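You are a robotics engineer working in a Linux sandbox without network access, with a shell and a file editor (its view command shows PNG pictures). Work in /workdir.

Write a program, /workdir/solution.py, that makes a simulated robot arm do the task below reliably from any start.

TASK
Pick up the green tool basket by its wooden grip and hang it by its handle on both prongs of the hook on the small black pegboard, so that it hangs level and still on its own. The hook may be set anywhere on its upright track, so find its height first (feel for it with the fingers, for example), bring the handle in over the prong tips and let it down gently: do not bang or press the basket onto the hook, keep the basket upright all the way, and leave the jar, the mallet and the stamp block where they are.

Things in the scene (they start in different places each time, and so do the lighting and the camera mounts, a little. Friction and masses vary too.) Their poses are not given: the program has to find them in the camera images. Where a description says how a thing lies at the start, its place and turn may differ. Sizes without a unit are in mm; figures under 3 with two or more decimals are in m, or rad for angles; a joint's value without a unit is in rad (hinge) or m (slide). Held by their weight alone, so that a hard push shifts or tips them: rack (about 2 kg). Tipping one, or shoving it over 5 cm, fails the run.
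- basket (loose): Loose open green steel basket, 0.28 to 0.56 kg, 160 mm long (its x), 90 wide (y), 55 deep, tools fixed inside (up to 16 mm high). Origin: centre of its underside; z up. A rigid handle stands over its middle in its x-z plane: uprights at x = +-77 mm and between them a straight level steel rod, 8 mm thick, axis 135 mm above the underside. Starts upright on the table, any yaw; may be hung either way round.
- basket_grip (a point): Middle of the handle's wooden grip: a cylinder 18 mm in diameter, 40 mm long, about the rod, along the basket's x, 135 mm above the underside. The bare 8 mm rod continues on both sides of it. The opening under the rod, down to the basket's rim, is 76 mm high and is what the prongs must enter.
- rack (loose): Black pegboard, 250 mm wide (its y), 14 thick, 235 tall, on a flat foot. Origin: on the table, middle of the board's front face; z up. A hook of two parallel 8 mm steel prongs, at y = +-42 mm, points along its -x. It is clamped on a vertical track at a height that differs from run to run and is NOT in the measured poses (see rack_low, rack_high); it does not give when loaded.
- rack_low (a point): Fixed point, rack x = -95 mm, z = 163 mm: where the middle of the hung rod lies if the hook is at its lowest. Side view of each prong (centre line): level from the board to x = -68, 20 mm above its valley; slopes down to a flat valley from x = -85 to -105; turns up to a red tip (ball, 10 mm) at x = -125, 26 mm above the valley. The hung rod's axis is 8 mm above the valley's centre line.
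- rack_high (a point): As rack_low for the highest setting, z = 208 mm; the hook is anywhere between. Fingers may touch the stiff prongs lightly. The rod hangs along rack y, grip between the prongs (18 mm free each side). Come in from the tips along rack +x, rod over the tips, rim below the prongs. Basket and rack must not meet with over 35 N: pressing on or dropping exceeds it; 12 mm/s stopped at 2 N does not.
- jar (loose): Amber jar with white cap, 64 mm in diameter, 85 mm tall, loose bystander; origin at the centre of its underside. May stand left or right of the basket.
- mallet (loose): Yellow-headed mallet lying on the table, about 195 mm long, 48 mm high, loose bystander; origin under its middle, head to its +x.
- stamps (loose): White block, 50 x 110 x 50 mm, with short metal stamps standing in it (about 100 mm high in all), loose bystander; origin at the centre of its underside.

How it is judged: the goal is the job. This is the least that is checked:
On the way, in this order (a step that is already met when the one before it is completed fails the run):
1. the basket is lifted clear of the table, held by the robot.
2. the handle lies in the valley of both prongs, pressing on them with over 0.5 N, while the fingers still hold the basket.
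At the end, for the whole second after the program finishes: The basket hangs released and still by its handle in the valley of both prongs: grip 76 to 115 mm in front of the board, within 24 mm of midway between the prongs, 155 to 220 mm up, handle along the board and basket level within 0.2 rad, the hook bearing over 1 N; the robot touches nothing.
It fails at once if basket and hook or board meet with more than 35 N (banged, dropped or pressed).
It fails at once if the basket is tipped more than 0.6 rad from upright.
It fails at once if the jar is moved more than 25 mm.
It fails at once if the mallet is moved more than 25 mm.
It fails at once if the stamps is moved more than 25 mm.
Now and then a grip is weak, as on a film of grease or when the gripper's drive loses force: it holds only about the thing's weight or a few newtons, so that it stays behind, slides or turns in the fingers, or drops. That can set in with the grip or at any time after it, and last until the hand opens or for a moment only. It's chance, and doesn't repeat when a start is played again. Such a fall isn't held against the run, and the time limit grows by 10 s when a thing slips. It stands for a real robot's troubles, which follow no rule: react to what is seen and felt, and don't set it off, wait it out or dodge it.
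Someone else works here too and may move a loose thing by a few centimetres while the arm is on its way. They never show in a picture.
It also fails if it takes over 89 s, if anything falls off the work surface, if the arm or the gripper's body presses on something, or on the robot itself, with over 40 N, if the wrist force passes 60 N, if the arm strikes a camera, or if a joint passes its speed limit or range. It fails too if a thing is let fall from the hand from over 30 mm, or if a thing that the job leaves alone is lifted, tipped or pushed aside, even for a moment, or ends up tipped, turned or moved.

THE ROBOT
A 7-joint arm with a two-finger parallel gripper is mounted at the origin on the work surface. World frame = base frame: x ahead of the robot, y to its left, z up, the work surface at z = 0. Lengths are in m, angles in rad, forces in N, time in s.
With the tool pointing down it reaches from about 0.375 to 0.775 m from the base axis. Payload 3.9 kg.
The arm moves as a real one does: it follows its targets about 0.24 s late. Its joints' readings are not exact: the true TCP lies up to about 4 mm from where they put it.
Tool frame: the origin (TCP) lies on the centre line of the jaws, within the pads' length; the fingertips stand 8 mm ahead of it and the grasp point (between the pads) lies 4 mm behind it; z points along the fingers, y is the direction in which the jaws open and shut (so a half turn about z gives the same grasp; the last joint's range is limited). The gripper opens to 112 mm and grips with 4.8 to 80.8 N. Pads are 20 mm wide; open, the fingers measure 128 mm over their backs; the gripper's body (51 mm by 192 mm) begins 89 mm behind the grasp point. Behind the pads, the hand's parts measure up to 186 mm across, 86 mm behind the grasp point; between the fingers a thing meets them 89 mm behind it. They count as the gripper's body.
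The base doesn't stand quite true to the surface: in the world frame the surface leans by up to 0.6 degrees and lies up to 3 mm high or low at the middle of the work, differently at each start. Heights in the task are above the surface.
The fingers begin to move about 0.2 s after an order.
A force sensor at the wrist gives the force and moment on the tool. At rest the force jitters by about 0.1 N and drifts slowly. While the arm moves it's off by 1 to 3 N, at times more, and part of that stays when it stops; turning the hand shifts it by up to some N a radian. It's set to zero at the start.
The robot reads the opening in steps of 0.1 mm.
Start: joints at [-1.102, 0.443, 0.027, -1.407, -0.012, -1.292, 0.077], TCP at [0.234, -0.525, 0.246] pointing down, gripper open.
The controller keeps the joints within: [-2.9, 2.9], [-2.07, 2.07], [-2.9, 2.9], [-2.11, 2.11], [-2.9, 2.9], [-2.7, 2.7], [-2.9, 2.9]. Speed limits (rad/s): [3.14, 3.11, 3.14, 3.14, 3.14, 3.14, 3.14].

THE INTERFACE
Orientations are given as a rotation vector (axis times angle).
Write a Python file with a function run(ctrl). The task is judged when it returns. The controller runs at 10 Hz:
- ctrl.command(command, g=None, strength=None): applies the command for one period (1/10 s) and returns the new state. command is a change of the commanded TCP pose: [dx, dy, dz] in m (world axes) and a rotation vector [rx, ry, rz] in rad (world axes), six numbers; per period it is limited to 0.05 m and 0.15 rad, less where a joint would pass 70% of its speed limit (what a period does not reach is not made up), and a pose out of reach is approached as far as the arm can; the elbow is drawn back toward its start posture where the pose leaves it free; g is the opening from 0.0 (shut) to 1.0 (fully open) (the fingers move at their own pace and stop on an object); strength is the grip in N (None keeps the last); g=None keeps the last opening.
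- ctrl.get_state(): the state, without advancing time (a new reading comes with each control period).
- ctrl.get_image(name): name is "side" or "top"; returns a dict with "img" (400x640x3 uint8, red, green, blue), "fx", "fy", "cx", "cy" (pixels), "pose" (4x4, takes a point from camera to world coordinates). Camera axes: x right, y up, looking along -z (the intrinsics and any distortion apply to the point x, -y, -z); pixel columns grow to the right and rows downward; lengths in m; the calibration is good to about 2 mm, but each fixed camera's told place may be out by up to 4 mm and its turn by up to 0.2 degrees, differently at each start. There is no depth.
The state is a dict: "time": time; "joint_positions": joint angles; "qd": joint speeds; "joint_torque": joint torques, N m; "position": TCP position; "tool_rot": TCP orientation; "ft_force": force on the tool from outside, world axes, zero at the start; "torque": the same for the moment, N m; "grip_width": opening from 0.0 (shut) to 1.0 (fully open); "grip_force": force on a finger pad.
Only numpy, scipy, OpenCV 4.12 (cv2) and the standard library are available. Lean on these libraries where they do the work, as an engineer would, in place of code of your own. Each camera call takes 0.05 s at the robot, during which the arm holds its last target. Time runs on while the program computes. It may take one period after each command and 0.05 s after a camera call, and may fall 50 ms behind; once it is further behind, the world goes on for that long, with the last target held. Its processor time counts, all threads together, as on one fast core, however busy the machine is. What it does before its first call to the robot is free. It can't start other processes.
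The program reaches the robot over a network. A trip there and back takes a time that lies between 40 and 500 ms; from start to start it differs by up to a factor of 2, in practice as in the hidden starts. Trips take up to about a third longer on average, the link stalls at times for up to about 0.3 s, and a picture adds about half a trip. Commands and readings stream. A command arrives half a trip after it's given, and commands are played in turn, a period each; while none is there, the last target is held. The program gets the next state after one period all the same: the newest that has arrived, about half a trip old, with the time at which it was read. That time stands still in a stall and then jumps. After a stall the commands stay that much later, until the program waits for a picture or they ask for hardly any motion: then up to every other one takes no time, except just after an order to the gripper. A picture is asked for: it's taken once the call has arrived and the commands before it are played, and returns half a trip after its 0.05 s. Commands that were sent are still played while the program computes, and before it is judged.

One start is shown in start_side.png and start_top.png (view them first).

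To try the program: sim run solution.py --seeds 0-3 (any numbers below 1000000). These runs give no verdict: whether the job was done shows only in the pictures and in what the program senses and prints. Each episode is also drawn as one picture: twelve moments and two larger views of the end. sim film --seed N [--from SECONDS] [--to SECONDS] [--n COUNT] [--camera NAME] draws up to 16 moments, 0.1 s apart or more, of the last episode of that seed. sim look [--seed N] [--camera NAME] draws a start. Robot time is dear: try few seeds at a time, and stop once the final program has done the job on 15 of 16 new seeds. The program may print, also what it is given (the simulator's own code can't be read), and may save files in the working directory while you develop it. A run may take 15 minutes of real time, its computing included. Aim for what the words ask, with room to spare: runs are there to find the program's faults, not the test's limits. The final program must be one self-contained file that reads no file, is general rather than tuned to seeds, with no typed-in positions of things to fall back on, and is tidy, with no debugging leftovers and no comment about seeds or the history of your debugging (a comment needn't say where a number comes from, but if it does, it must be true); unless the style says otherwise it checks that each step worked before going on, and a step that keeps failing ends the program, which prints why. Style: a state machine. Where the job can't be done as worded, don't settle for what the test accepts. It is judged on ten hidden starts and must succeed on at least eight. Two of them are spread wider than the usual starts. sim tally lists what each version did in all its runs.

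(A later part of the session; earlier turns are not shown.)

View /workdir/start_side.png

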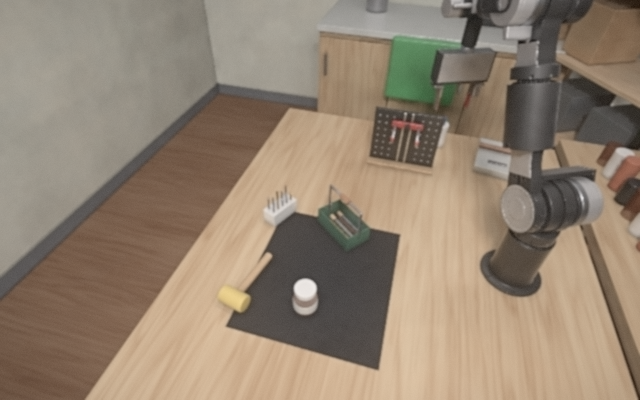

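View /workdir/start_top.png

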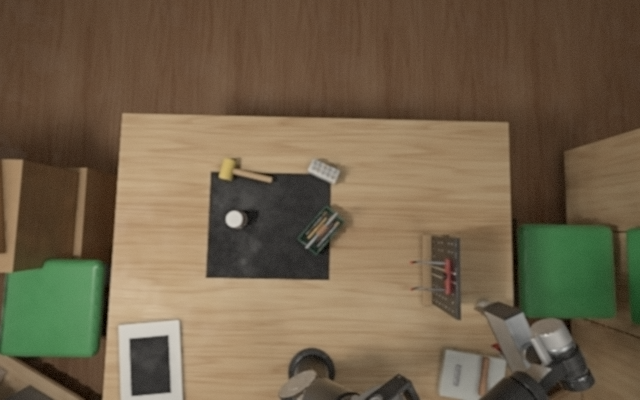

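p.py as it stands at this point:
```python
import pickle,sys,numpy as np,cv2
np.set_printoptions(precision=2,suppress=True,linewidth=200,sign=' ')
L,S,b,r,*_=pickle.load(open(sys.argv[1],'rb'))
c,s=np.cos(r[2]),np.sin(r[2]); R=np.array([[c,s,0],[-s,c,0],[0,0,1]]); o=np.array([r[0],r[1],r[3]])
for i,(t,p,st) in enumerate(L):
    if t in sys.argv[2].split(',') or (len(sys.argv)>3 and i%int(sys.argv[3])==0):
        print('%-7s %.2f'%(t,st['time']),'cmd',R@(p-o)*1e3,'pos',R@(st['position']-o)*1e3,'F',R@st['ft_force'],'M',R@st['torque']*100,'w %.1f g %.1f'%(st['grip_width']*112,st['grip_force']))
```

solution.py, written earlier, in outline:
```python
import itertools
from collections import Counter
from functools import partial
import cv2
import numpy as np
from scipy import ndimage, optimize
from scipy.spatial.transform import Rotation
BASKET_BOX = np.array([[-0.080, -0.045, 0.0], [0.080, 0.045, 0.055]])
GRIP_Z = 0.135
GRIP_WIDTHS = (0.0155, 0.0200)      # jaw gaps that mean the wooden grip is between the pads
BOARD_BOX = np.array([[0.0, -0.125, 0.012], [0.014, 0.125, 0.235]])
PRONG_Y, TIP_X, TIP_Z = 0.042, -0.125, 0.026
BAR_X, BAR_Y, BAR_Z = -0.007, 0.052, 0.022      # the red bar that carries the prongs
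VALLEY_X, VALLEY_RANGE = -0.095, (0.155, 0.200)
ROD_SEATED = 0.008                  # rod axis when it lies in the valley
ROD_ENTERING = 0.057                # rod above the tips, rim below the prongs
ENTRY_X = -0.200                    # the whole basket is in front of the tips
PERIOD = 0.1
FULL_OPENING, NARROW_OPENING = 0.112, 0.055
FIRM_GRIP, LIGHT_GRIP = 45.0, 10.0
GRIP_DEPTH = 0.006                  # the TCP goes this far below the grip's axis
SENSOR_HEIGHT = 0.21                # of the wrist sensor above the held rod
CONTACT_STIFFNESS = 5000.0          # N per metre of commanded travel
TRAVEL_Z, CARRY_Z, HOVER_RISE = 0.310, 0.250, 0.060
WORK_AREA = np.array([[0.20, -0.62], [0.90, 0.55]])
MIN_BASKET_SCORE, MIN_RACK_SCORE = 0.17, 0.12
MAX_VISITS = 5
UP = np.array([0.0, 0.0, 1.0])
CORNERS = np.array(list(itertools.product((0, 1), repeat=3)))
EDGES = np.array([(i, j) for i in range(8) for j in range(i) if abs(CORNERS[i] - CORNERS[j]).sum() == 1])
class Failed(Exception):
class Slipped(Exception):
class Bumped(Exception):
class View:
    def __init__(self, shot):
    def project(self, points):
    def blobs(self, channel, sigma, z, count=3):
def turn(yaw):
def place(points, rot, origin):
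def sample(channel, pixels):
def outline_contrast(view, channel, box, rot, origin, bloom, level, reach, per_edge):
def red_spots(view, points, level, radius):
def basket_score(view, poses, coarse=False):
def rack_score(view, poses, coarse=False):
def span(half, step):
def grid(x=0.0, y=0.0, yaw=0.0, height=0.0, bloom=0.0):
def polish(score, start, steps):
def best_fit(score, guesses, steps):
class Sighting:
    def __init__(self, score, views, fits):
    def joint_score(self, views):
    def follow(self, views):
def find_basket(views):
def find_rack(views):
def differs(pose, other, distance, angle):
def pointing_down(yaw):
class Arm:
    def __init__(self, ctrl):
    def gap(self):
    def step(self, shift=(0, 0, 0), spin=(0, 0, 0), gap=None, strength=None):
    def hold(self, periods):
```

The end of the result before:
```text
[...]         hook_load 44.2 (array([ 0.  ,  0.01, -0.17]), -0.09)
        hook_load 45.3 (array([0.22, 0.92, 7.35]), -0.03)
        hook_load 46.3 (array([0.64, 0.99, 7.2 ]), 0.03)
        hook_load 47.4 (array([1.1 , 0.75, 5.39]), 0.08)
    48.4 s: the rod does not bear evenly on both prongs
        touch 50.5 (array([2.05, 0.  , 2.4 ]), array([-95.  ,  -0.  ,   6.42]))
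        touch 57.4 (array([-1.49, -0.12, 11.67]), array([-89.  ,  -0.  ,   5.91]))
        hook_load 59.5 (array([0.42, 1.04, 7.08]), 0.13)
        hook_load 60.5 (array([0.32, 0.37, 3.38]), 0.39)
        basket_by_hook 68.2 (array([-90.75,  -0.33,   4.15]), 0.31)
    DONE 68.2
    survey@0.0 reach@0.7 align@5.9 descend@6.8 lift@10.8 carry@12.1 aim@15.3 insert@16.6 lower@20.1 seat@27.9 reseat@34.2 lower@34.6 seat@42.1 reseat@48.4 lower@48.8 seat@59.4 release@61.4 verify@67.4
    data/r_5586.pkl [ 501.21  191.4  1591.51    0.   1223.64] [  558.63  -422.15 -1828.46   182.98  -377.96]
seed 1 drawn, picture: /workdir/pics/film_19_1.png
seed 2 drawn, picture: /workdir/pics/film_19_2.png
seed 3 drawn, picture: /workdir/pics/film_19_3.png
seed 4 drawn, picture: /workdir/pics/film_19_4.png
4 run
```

```bash
cd /workdir; cat > p.py <<'E'
import pickle,sys,numpy as np
np.set_printoptions(precision=2,suppress=True,linewidth=200,sign=' ')
L,S,b,r,*_=pickle.load(open(sys.argv[1],'rb'))
c,s=np.cos(r[2]),np.sin(r[2]); R=np.array([[c,s,0],[-s,c,0],[0,0,1]]); o=np.array([r[0],r[1],r[3]])
t0,t1,k=float(sys.argv[2]),float(sys.argv[3]),int(sys.argv[4])
for i,(t,p,st) in enumerate(L):
    if t0<=st['time']<=t1 and i%k==0:
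        print('%-7s %.2f'%(t,st['time']),'cmd',R@(p-o)*1e3,'pos',R@(st['position']-o)*1e3,'F',R@st['ft_force'],'Mx %.0f'%(R@st['torque']*100)[0],'o %.2f w %.1f g %.1f'%(st['order'] or 0,st['grip_width']*112,st['grip_force']))
E
python3 p.py data/r_5586.pkl 26.5 34.3 2; echo; python3 p.py data/r_5586.pkl 61 66.2 2; echo; python3 p.py data/r_4076.pkl 31 43 2
cat > sw.py <<'E'
import pickle,sys
from solution import *
for f in sys.argv[1:]:
    L,S,b,r,bb,rb=pickle.load(open(f,'rb')); z=[];T=[]
    for tag,n,x,st in S:
        if tag=='end':
            v=View(x); p0=np.r_[r[:2]+rb['side'][:2]-0.095*np.array([np.cos(r[2]),np.sin(r[2])]),r[2]+np.pi/2,r[3]+.008-.135,.6]
            p,q=polish(partial(basket_score,v),p0,[.003,0,0,.003,0]); z.append(p[3]*1e3); T.append(st['time'])
    print(f,'%.1f s'%(T[-1]-T[0]),np.round(z-np.mean(z),1).tolist())
E
python3 sw.py data/r_*.pkl
```

```text
lower   26.57 cmd [-99.05   1.88   2.  ] pos [-98.92   2.07   3.2 ] F [ 0.08  0.3  -4.54] Mx 0 o 0.00 w 17.1 g 45.0
lower   26.77 cmd [-99.05   1.88   1.4 ] pos [-98.89   2.1    2.61] F [-0.19  0.46 -4.61] Mx 0 o 0.00 w 17.1 g 45.0
lower   26.97 cmd [-99.05   1.88   0.8 ] pos [-98.38   1.87   2.04] F [-0.12  0.28 -4.61] Mx -1 o 0.00 w 17.1 g 45.0
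lower   27.17 cmd [-99.05   1.88   0.2 ] pos [-98.38   1.96   1.53] F [ 0.28  0.2  -3.31] Mx -6 o 0.00 w 17.1 g 45.0
lower   27.37 cmd [-99.05   1.88   0.89] pos [-98.35   2.04   1.37] F [ 0.58 -0.08 -0.93] Mx -16 o 0.00 w 17.1 g 45.0
lower   27.57 cmd [-99.05   1.88   0.89] pos [-98.35   2.04   1.38] F [ 0.68 -0.1  -1.06] Mx -14 o 0.00 w 17.1 g 45.0
lower   27.90 cmd [-99.05   1.88   0.89] pos [-98.33   2.04   1.36] F [ 0.68 -0.   -1.19] Mx -12 o 0.00 w 17.1 g 45.0
seat    28.10 cmd [-99.05   1.88   0.89] pos [-98.6    2.08   1.35] F [ 2.16  0.12 -1.79] Mx -7 o 0.00 w 17.7 g 10.0
seat    28.30 cmd [-99.05   1.88   0.89] pos [-98.67   2.15   1.38] F [ 2.35  0.08 -2.  ] Mx -7 o 0.00 w 17.7 g 10.0
seat    28.63 cmd [-99.05   1.88   0.89] pos [-98.67   2.12   1.35] F [ 2.29  0.13 -2.06] Mx -6 o 0.00 w 17.7 g 10.0
seat    28.83 cmd [-99.05   1.88   0.89] pos [-98.63   2.15   1.35] F [ 2.34  0.18 -2.01] Mx -6 o 0.00 w 17.7 g 10.0
seat    29.03 cmd [-99.05   1.88   0.89] pos [-98.64   2.17   1.43] F [ 2.29  0.27 -2.07] Mx -5 o 0.00 w 17.7 g 10.0
seat    29.23 cmd [-98.56   1.88   0.69] pos [-98.61   2.1    1.36] F [ 2.31  0.15 -2.1 ] Mx -5 o 0.00 w 17.7 g 10.0
seat    29.43 cmd [-98.56   1.88   0.69] pos [-98.77   2.11   1.35] F [ 2.2   0.91 -2.06] Mx 12 o 0.00 w 17.7 g 10.0
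seat    29.77 cmd [-98.56   1.88   0.69] pos [-99.22   1.9    0.88] F [ 1.18  0.9   0.88] Mx 11 o 0.00 w 17.7 g 10.0
seat    29.97 cmd [-98.56   1.88   0.69] pos [-99.17   1.89   0.91] F [ 1.49  0.92  0.78] Mx 11 o 0.00 w 17.7 g 10.0
seat    30.17 cmd [-98.25   1.88   1.02] pos [-99.16   1.92   0.92] F [ 1.47  0.94  0.6 ] Mx 12 o 0.00 w 17.7 g 10.0
seat    30.37 cmd [-98.25   1.88   1.02] pos [-99.14   1.91   1.12] F [ 2.38  0.64 -2.17] Mx 5 o 0.00 w 17.7 g 10.0
seat    30.70 cmd [-98.25   1.88   1.02] pos [-99.08   1.94   1.3 ] F [ 2.52 -0.05 -2.87] Mx -8 o 0.00 w 17.7 g 10.0
seat    30.90 cmd [-98.25   1.88   1.02] pos [-99.01   2.03   1.42] F [ 2.55 -0.06 -2.98] Mx -10 o 0.00 w 17.7 g 10.0
seat    31.10 cmd [-98.25   1.88   1.02] pos [-99.07   2.1    1.41] F [ 2.6   0.   -3.09] Mx -9 o 0.00 w 17.7 g 10.0
seat    31.30 cmd [-97.72   1.88   0.63] pos [-98.4    1.91   1.36] F [ 0.39  0.51 -3.18] Mx 2 o 0.00 w 17.7 g 10.0
seat    31.50 cmd [-97.72   1.88   0.63] pos [-97.89   3.06   0.96] F [-1.21 -0.12  5.01] Mx -14 o 0.00 w 17.7 g 10.0
seat    31.83 cmd [-97.72   1.88   0.63] pos [-97.95   3.11   0.67] F [-1.95 -0.34  9.17] Mx -19 o 0.00 w 17.7 g 10.0
seat    32.03 cmd [-97.72   1.88   0.63] pos [-97.95   3.1    0.59] F [-1.93 -0.33  9.18] Mx -18 o 0.00 w 17.7 g 10.0
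seat    32.23 cmd [-98.09   1.88   1.63] pos [-97.94   3.11   0.6 ] F [-1.87 -0.37  8.98] Mx -18 o 0.00 w 17.7 g 10.0
seat    32.43 cmd [-98.09   1.88   1.63] pos [-97.92   3.1    0.56] F [-1.71 -0.27  8.7 ] Mx -17 o 0.00 w 17.7 g 10.0
seat    32.77 cmd [-98.09   1.88   1.63] pos [-97.92   3.09   0.63] F [-1.62 -0.24  8.18] Mx -16 o 0.00 w 17.7 g 10.0
seat    32.97 cmd [-98.09   1.88   1.63] pos [-97.92   3.11   0.58] F [-1.52 -0.29  7.99] Mx -16 o 0.00 w 17.7 g 10.0
seat    33.17 cmd [-98.09   1.88   1.63] pos [-97.88   3.09   0.61] F [-1.46 -0.26  7.71] Mx -15 o 0.00 w 17.7 g 10.0
seat    33.37 cmd [-98.38   1.88   2.63] pos [-97.89   3.08   0.56] F [-1.3  -0.12  7.47] Mx -13 o 0.00 w 17.7 g 10.0
seat    33.57 cmd [-98.38   1.88   2.63] pos [-97.91   3.09   0.56] F [-1.21 -0.1   7.2 ] Mx -13 o 0.00 w 17.7 g 10.0
seat    33.84 cmd [-98.38   1.88   2.63] pos [-97.92   3.11   0.57] F [-1.1  -0.07  6.85] Mx -12 o 0.00 w 17.7 g 10.0
seat    34.10 cmd [-98.38   1.88   2.63] pos [-97.93   3.09   0.58] F [-0.93 -0.03  6.54] Mx -11 o 0.00 w 17.7 g 10.0
reseat  34.30 cmd [-98.57   1.88   3.63] pos [-97.91   3.05   0.55] F [-0.79 -0.04  6.38] Mx -10 o 0.00 w 17.7 g 10.0

seat    61.13 cmd [-92.96   1.88   0.63] pos [-93.09   1.34   0.05] F [ 0.46  1.11  0.06] Mx 17 o 0.00 w 17.7 g 10.0
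seat    61.33 cmd [-92.96   1.88   0.63] pos [-93.11   1.33   0.11] F [ 0.47  0.79 -1.77] Mx 11 o 0.00 w 17.7 g 10.0
release 61.53 cmd [-92.96   1.88   0.63] pos [-93.07   1.36   0.19] F [ 0.39  0.62 -2.94] Mx 5 o 16.15 w 17.7 g 10.0
release 61.73 cmd [-92.96   1.88   0.63] pos [-92.95   1.32   0.22] F [ 0.04  0.71 -3.66] Mx 4 o 16.27 w 17.7 g 10.0
release 61.93 cmd [-92.96   1.88   0.63] pos [-92.51   1.3    0.31] F [ 0.    0.51 -4.23] Mx 2 o 16.39 w 17.7 g 10.0
release 62.13 cmd [-92.96   1.88   0.63] pos [-92.49   1.36   0.39] F [ 0.09  0.47 -4.31] Mx 1 o 16.51 w 17.7 g 10.0
release 62.33 cmd [-92.96   1.88   0.63] pos [-92.34   1.49   1.28] F [ 0.11  0.52 -4.56] Mx -1 o 16.63 w 17.7 g 10.0
release 62.53 cmd [-92.96   1.88   0.63] pos [-92.41   1.45   1.32] F [ 0.03  0.44 -4.65] Mx -2 o 16.74 w 17.7 g 10.0
release 62.73 cmd [-92.96   1.88   0.63] pos [-92.32   1.47   1.32] F [ 0.21  0.41 -4.66] Mx -2 o 16.86 w 17.7 g 10.0
release 62.93 cmd [-92.96   1.88   0.63] pos [-92.38   1.47   1.36] F [ 0.14  0.5  -4.58] Mx -1 o 16.98 w 17.7 g 10.0
release 63.13 cmd [-92.96   1.88   0.63] pos [-92.39   1.46   1.33] F [ 0.18  0.47 -4.56] Mx -0 o 17.10 w 17.7 g 10.0
release 63.33 cmd [-92.96   1.88   0.63] pos [-92.36   1.46   1.31] F [ 0.19  0.53 -4.52] Mx -0 o 17.22 w 17.7 g 10.0
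release 63.53 cmd [-92.96   1.88   0.63] pos [-92.37   1.51   1.33] F [ 0.13  0.42 -4.6 ] Mx -0 o 17.33 w 17.7 g 10.0
release 63.73 cmd [-92.96   1.88   0.63] pos [-92.37   1.46   1.35] F [ 0.14  0.37 -4.56] Mx -1 o 17.45 w 17.7 g 10.0
release 63.93 cmd [-92.96   1.88   0.63] pos [-92.38   1.47   1.31] F [ 0.18  0.5  -4.47] Mx -1 o 17.57 w 17.7 g 9.6
release 64.13 cmd [-92.96   1.88   0.63] pos [-92.38   1.47   1.32] F [ 0.21  0.45 -4.51] Mx -1 o 17.69 w 17.8 g 7.3
release 64.33 cmd [-92.96   1.88   0.63] pos [-92.39   1.5    1.37] F [ 0.17  0.52 -4.47] Mx -2 o 17.81 w 17.8 g 4.9
release 64.53 cmd [-92.96   1.88   0.63] pos [-92.36   1.46   1.32] F [ 0.12  0.42 -4.28] Mx -1 o 17.92 w 17.9 g 2.8
release 64.73 cmd [-92.96   1.88   0.63] pos [-92.36   1.54   1.42] F [ 0.02 -0.01 -1.52] Mx -7 o 18.04 w 17.9 g 0.8
release 64.93 cmd [-92.96   1.88   0.63] pos [-92.25   1.99   1.79] F [-0.15  0.42 -0.21] Mx -3 o 18.16 w 18.0 g 0.1
release 65.13 cmd [-92.96   1.88   0.63] pos [-92.21   2.     1.85] F [ 0.08  0.57 -0.15] Mx 1 o 18.28 w 18.1 g 0.0
release 65.33 cmd [-92.96   1.88   0.63] pos [-92.18   2.     1.82] F [ 0.17  0.65 -0.06] Mx 1 o 18.40 w 18.2 g 0.0
release 65.53 cmd [-92.96   1.88   0.63] pos [-92.26   2.05   1.82] F [ 0.17  0.63 -0.08] Mx 0 o 55.00 w 18.3 g 0.0
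release 65.73 cmd [-92.96   1.88   0.63] pos [-92.24   2.07   1.87] F [ 0.15  0.52 -0.07] Mx 0 o 55.00 w 18.5 g 0.0
release 65.93 cmd [-92.96   1.88   0.63] pos [-92.22   2.04   1.87] F [ 0.04  0.63 -0.08] Mx 1 o 55.00 w 37.0 g 0.0

lower   31.11 cmd [-89.28  -1.9   -2.5 ] pos [-88.95  -1.76  -0.66] F [ 0.01  0.03 -5.1 ] Mx 1 o 0.00 w 17.1 g 45.0
lower   31.31 cmd [-89.28  -1.9   -3.1 ] pos [-88.95  -1.77  -1.1 ] F [-0.06  0.03 -5.06] Mx 2 o 0.00 w 17.1 g 45.0
lower   31.52 cmd [-89.28  -1.9   -3.7 ] pos [-88.98  -1.8   -1.74] F [-0.18  0.09 -5.25] Mx 1 o 0.00 w 17.1 g 45.0
lower   31.72 cmd [-89.28  -1.9   -4.3 ] pos [-88.95  -1.77  -2.28] F [-0.3  -0.15 -4.6 ] Mx 1 o 0.00 w 17.1 g 45.0
lower   31.92 cmd [-89.28  -1.9   -4.9 ] pos [-88.9   -1.73  -2.58] F [-0.72 -0.73 -1.51] Mx -10 o 0.00 w 17.1 g 45.0
lower   32.11 cmd [-89.28  -1.9   -2.95] pos [-88.94  -1.71  -2.85] F [-1.39 -1.6   3.34] Mx -29 o 0.00 w 17.1 g 45.0
lower   32.31 cmd [-89.28  -1.9   -2.95] pos [-88.87  -1.65  -2.96] F [-1.86 -1.95  6.12] Mx -36 o 0.00 w 17.1 g 45.0
seat    32.70 cmd [-89.28  -1.9   -2.95] pos [-88.91  -1.64  -2.95] F [-1.68 -1.97  5.54] Mx -33 o 0.00 w 17.1 g 45.0
seat    32.90 cmd [-89.28  -1.9   -2.95] pos [-88.88  -1.56  -3.01] F [ 0.51 -0.34  1.52] Mx -4 o 0.00 w 17.7 g 10.0
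seat    33.10 cmd [-89.28  -1.9   -2.95] pos [-88.78  -1.57  -3.04] F [-0.37  0.42  2.37] Mx 16 o 0.00 w 17.7 g 10.0
seat    33.48 cmd [-89.28  -1.9   -2.95] pos [-88.76  -1.91  -3.  ] F [ 0.22  1.24  1.5 ] Mx 31 o 0.00 w 17.7 g 10.0
seat    33.68 cmd [-89.28  -1.9   -2.95] pos [-88.93  -2.21  -2.98] F [ 0.53  1.26  1.35] Mx 32 o 0.00 w 17.7 g 10.0
seat    33.88 cmd [-89.24  -1.9   -2.32] pos [-88.98  -2.41  -3.03] F [ 0.47  1.05  1.31] Mx 29 o 0.00 w 17.7 g 10.0
seat    34.08 cmd [-89.24  -1.9   -2.32] pos [-89.44  -2.58  -2.88] F [-0.2   0.19 -1.33] Mx 4 o 0.00 w 17.7 g 10.0
seat    34.43 cmd [-89.24  -1.9   -2.32] pos [-89.33  -2.36  -2.67] F [-0.25  0.03 -4.47] Mx -1 o 0.00 w 17.7 g 10.0
seat    34.63 cmd [-89.24  -1.9   -2.32] pos [-89.29  -2.16  -2.55] F [-0.29 -0.05 -5.14] Mx 1 o 0.00 w 17.7 g 10.0
seat    34.83 cmd [-89.24  -1.9   -2.32] pos [-89.25  -2.09  -2.46] F [-0.16  0.07 -5.28] Mx 1 o 0.00 w 17.7 g 10.0
seat    35.03 cmd [-89.28  -1.9   -2.98] pos [-89.25  -2.07  -2.49] F [-0.1  -0.05 -5.37] Mx 1 o 0.00 w 17.7 g 10.0
seat    35.23 cmd [-89.28  -1.9   -2.98] pos [-89.23  -2.08  -2.43] F [-0.14 -0.   -5.29] Mx 1 o 0.00 w 17.7 g 10.0
seat    35.60 cmd [-89.28  -1.9   -2.98] pos [-89.05  -1.54  -2.46] F [-0.07  0.11 -5.27] Mx 3 o 0.00 w 17.7 g 10.0
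seat    35.79 cmd [-89.28  -1.9   -2.98] pos [-88.71  -1.59  -2.27] F [-0.17  0.14 -4.95] Mx 1 o 0.00 w 17.7 g 10.0
seat    36.00 cmd [-89.3   -1.9   -3.68] pos [-88.43  -1.5   -1.79] F [-0.27  0.08 -5.23] Mx 0 o 0.00 w 17.7 g 10.0
seat    36.20 cmd [-89.3   -1.9   -3.68] pos [-88.32  -1.09  -1.78] F [-0.25 -0.04 -5.23] Mx 1 o 0.00 w 17.7 g 10.0
seat    36.54 cmd [-89.3   -1.9   -3.68] pos [-88.32  -1.23  -1.98] F [-0.1  -0.15 -4.97] Mx 1 o 0.00 w 17.7 g 10.0
seat    36.75 cmd [-89.3   -1.9   -3.68] pos [-88.54  -1.72  -2.33] F [-0.06  0.04 -5.17] Mx 1 o 0.00 w 17.7 g 10.0
seat    36.95 cmd [-89.3   -1.9   -3.68] pos [-88.57  -1.76  -2.39] F [-0.09 -0.11 -5.19] Mx -1 o 0.00 w 17.7 g 10.0
seat    37.15 cmd [-89.31  -1.9   -4.39] pos [-88.61  -1.94  -2.56] F [-0.28 -0.06 -5.35] Mx -3 o 0.00 w 17.7 g 10.0
seat    37.35 cmd [-89.31  -1.9   -4.39] pos [-88.57  -1.71  -2.7 ] F [-0.42 -0.01 -4.51] Mx -1 o 0.00 w 17.7 g 10.0
seat    37.59 cmd [-89.31  -1.9   -4.39] pos [-88.56  -1.74  -2.71] F [-0.31  0.05 -4.27] Mx -0 o 0.00 w 17.7 g 10.0
seat    37.89 cmd [-89.31  -1.9   -4.39] pos [-88.51  -1.76  -2.95] F [-0.39  0.11 -0.49] Mx 3 o 0.00 w 17.7 g 10.0
release 38.09 cmd [-89.31  -1.9   -4.39] pos [-88.54  -1.76  -3.16] F [-0.95  0.09  3.65] Mx 4 o 16.21 w 17.7 g 10.0
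release 38.30 cmd [-89.31  -1.9   -4.39] pos [-88.53  -1.77  -3.32] F [-1.45  0.09  5.82] Mx 3 o 16.33 w 17.7 g 10.0
release 38.50 cmd [-89.31  -1.9   -4.39] pos [-88.52  -1.74  -3.28] F [-1.36  0.13  5.63] Mx 5 o 16.45 w 17.7 g 10.0
release 38.70 cmd [-89.31  -1.9   -4.39] pos [-88.5   -1.78  -3.31] F [-1.3   0.12  5.39] Mx 4 o 16.57 w 17.7 g 10.0
release 38.89 cmd [-89.31  -1.9   -4.39] pos [-88.6   -1.73  -3.3 ] F [-1.27  0.26  5.07] Mx 6 o 16.69 w 17.7 g 10.0
release 39.10 cmd [-89.31  -1.9   -4.39] pos [-88.6   -1.77  -3.33] F [-1.19  0.28  4.88] Mx 6 o 16.80 w 17.7 g 10.0
release 39.30 cmd [-89.31  -1.9   -4.39] pos [-88.74  -1.76  -3.43] F [-0.16 -0.95  4.56] Mx -19 o 16.92 w 17.7 g 10.0
release 39.50 cmd [-89.31  -1.9   -4.39] pos [-89.12  -1.63  -3.65] F [-1.17 -2.1   7.44] Mx -46 o 17.04 w 17.7 g 10.0
release 39.70 cmd [-89.31  -1.9   -4.39] pos [-89.1   -1.68  -3.66] F [-1.1  -2.08  7.11] Mx -44 o 17.16 w 17.7 g 10.0
release 39.89 cmd [-89.31  -1.9   -4.39] pos [-89.09  -1.67  -3.66] F [-1.01 -1.97  6.82] Mx -44 o 17.27 w 17.7 g 10.0
release 40.10 cmd [-89.31  -1.9   -4.39] pos [-89.09  -1.64  -3.65] F [-0.89 -2.03  6.62] Mx -42 o 17.39 w 17.7 g 10.0
release 40.30 cmd [-89.31  -1.9   -4.39] pos [-89.03  -1.64  -3.64] F [-0.81 -1.93  6.22] Mx -42 o 17.51 w 17.7 g 10.0
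release 40.50 cmd [-89.31  -1.9   -4.39] pos [-89.07  -1.69  -3.66] F [-0.68 -1.86  6.03] Mx -40 o 17.63 w 17.7 g 9.7
release 40.69 cmd [-89.31  -1.9   -4.39] pos [-89.07  -1.63  -3.62] F [-0.54 -1.8   5.72] Mx -40 o 17.75 w 17.8 g 7.3
release 40.89 cmd [-89.31  -1.9   -4.39] pos [-89.1   -1.64  -3.65] F [-0.46 -1.77  5.34] Mx -38 o 17.86 w 17.8 g 5.1
release 41.09 cmd [-89.31  -1.9   -4.39] pos [-89.01  -1.62  -3.61] F [-0.22 -1.53  4.74] Mx -34 o 17.98 w 17.9 g 3.1
release 41.29 cmd [-89.31  -1.9   -4.39] pos [-89.02  -1.62  -3.67] F [ 0.65 -0.81  2.59] Mx -18 o 18.10 w 18.0 g 1.5
release 41.50 cmd [-89.31  -1.9   -4.39] pos [-88.77  -1.7   -3.64] F [ 0.97 -0.14  1.18] Mx -3 o 18.22 w 18.0 g 0.6
release 41.70 cmd [-89.31  -1.9   -4.39] pos [-88.82  -1.72  -3.68] F [ 0.95 -0.14  1.  ] Mx -2 o 18.34 w 18.1 g 0.5
release 41.90 cmd [-89.31  -1.9   -4.39] pos [-88.83  -1.7   -3.67] F [ 0.93 -0.11  0.86] Mx -1 o 18.45 w 18.2 g 0.5
release 42.09 cmd [-89.31  -1.9   -4.39] pos [-88.8   -1.72  -3.65] F [ 0.85 -0.08  0.79] Mx -0 o 55.00 w 18.3 g 0.4
release 42.30 cmd [-89.31  -1.9   -4.39] pos [-88.86  -1.72  -3.9 ] F [ 0.01 -0.33  0.14] Mx -3 o 55.00 w 22.7 g 0.0
release 42.71 cmd [-89.31  -1.9   -4.39] pos [-88.94  -1.82  -4.36] F [-0.03  0.1   0.18] Mx -0 o 55.00 w 54.9 g 0.0
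release 42.92 cmd [-89.31  -1.9   -4.39] pos [-88.88  -1.84  -4.32] F [-0.06  0.06  0.14] Mx -0 o 55.00 w 55.0 g 0.0
data/r_4076.pkl 4.1 s [-0.1, 0.2, 0.2, 0.0, 0.2, 0.1, 0.1, -0.2, -0.0, -0.0, -0.0, -0.0, 0.2, -0.2, -0.0, 0.0, -0.1, -0.2, 0.1, -0.1, 0.0, -0.0, -0.1, -0.2]
data/r_5268.pkl 3.9 s [-0.2, 0.0, 0.1, 0.0, 0.1, -0.1, 0.0, 0.1, 0.0, -0.1, -0.1, 0.1, -0.2, 0.3, 0.1, 0.2, 0.1, -0.4, -0.1, -0.1, -0.0, -0.1, 0.1, 0.0]
data/r_5586.pkl 3.8 s [-0.1, -0.1, 0.3, 0.0, 0.0, -0.3, 0.2, 0.0, -0.1, 0.2, -0.0, 0.2, 0.2, 0.2, -0.2, 0.1, 0.1, -0.5, -0.1, -0.0, 0.0, 0.0, -0.2, -0.0]
data/r_6328.pkl 5.0 s [-0.1, 0.3, 0.0, -0.0, 0.3, 0.4, 0.1, 0.4, -0.1, -0.2, -0.1, -0.2, 0.1, 0.1, -0.1, -0.6, 0.2, -0.1, 0.0, 0.1, 0.3, -0.2, -0.1, -0.4]
```

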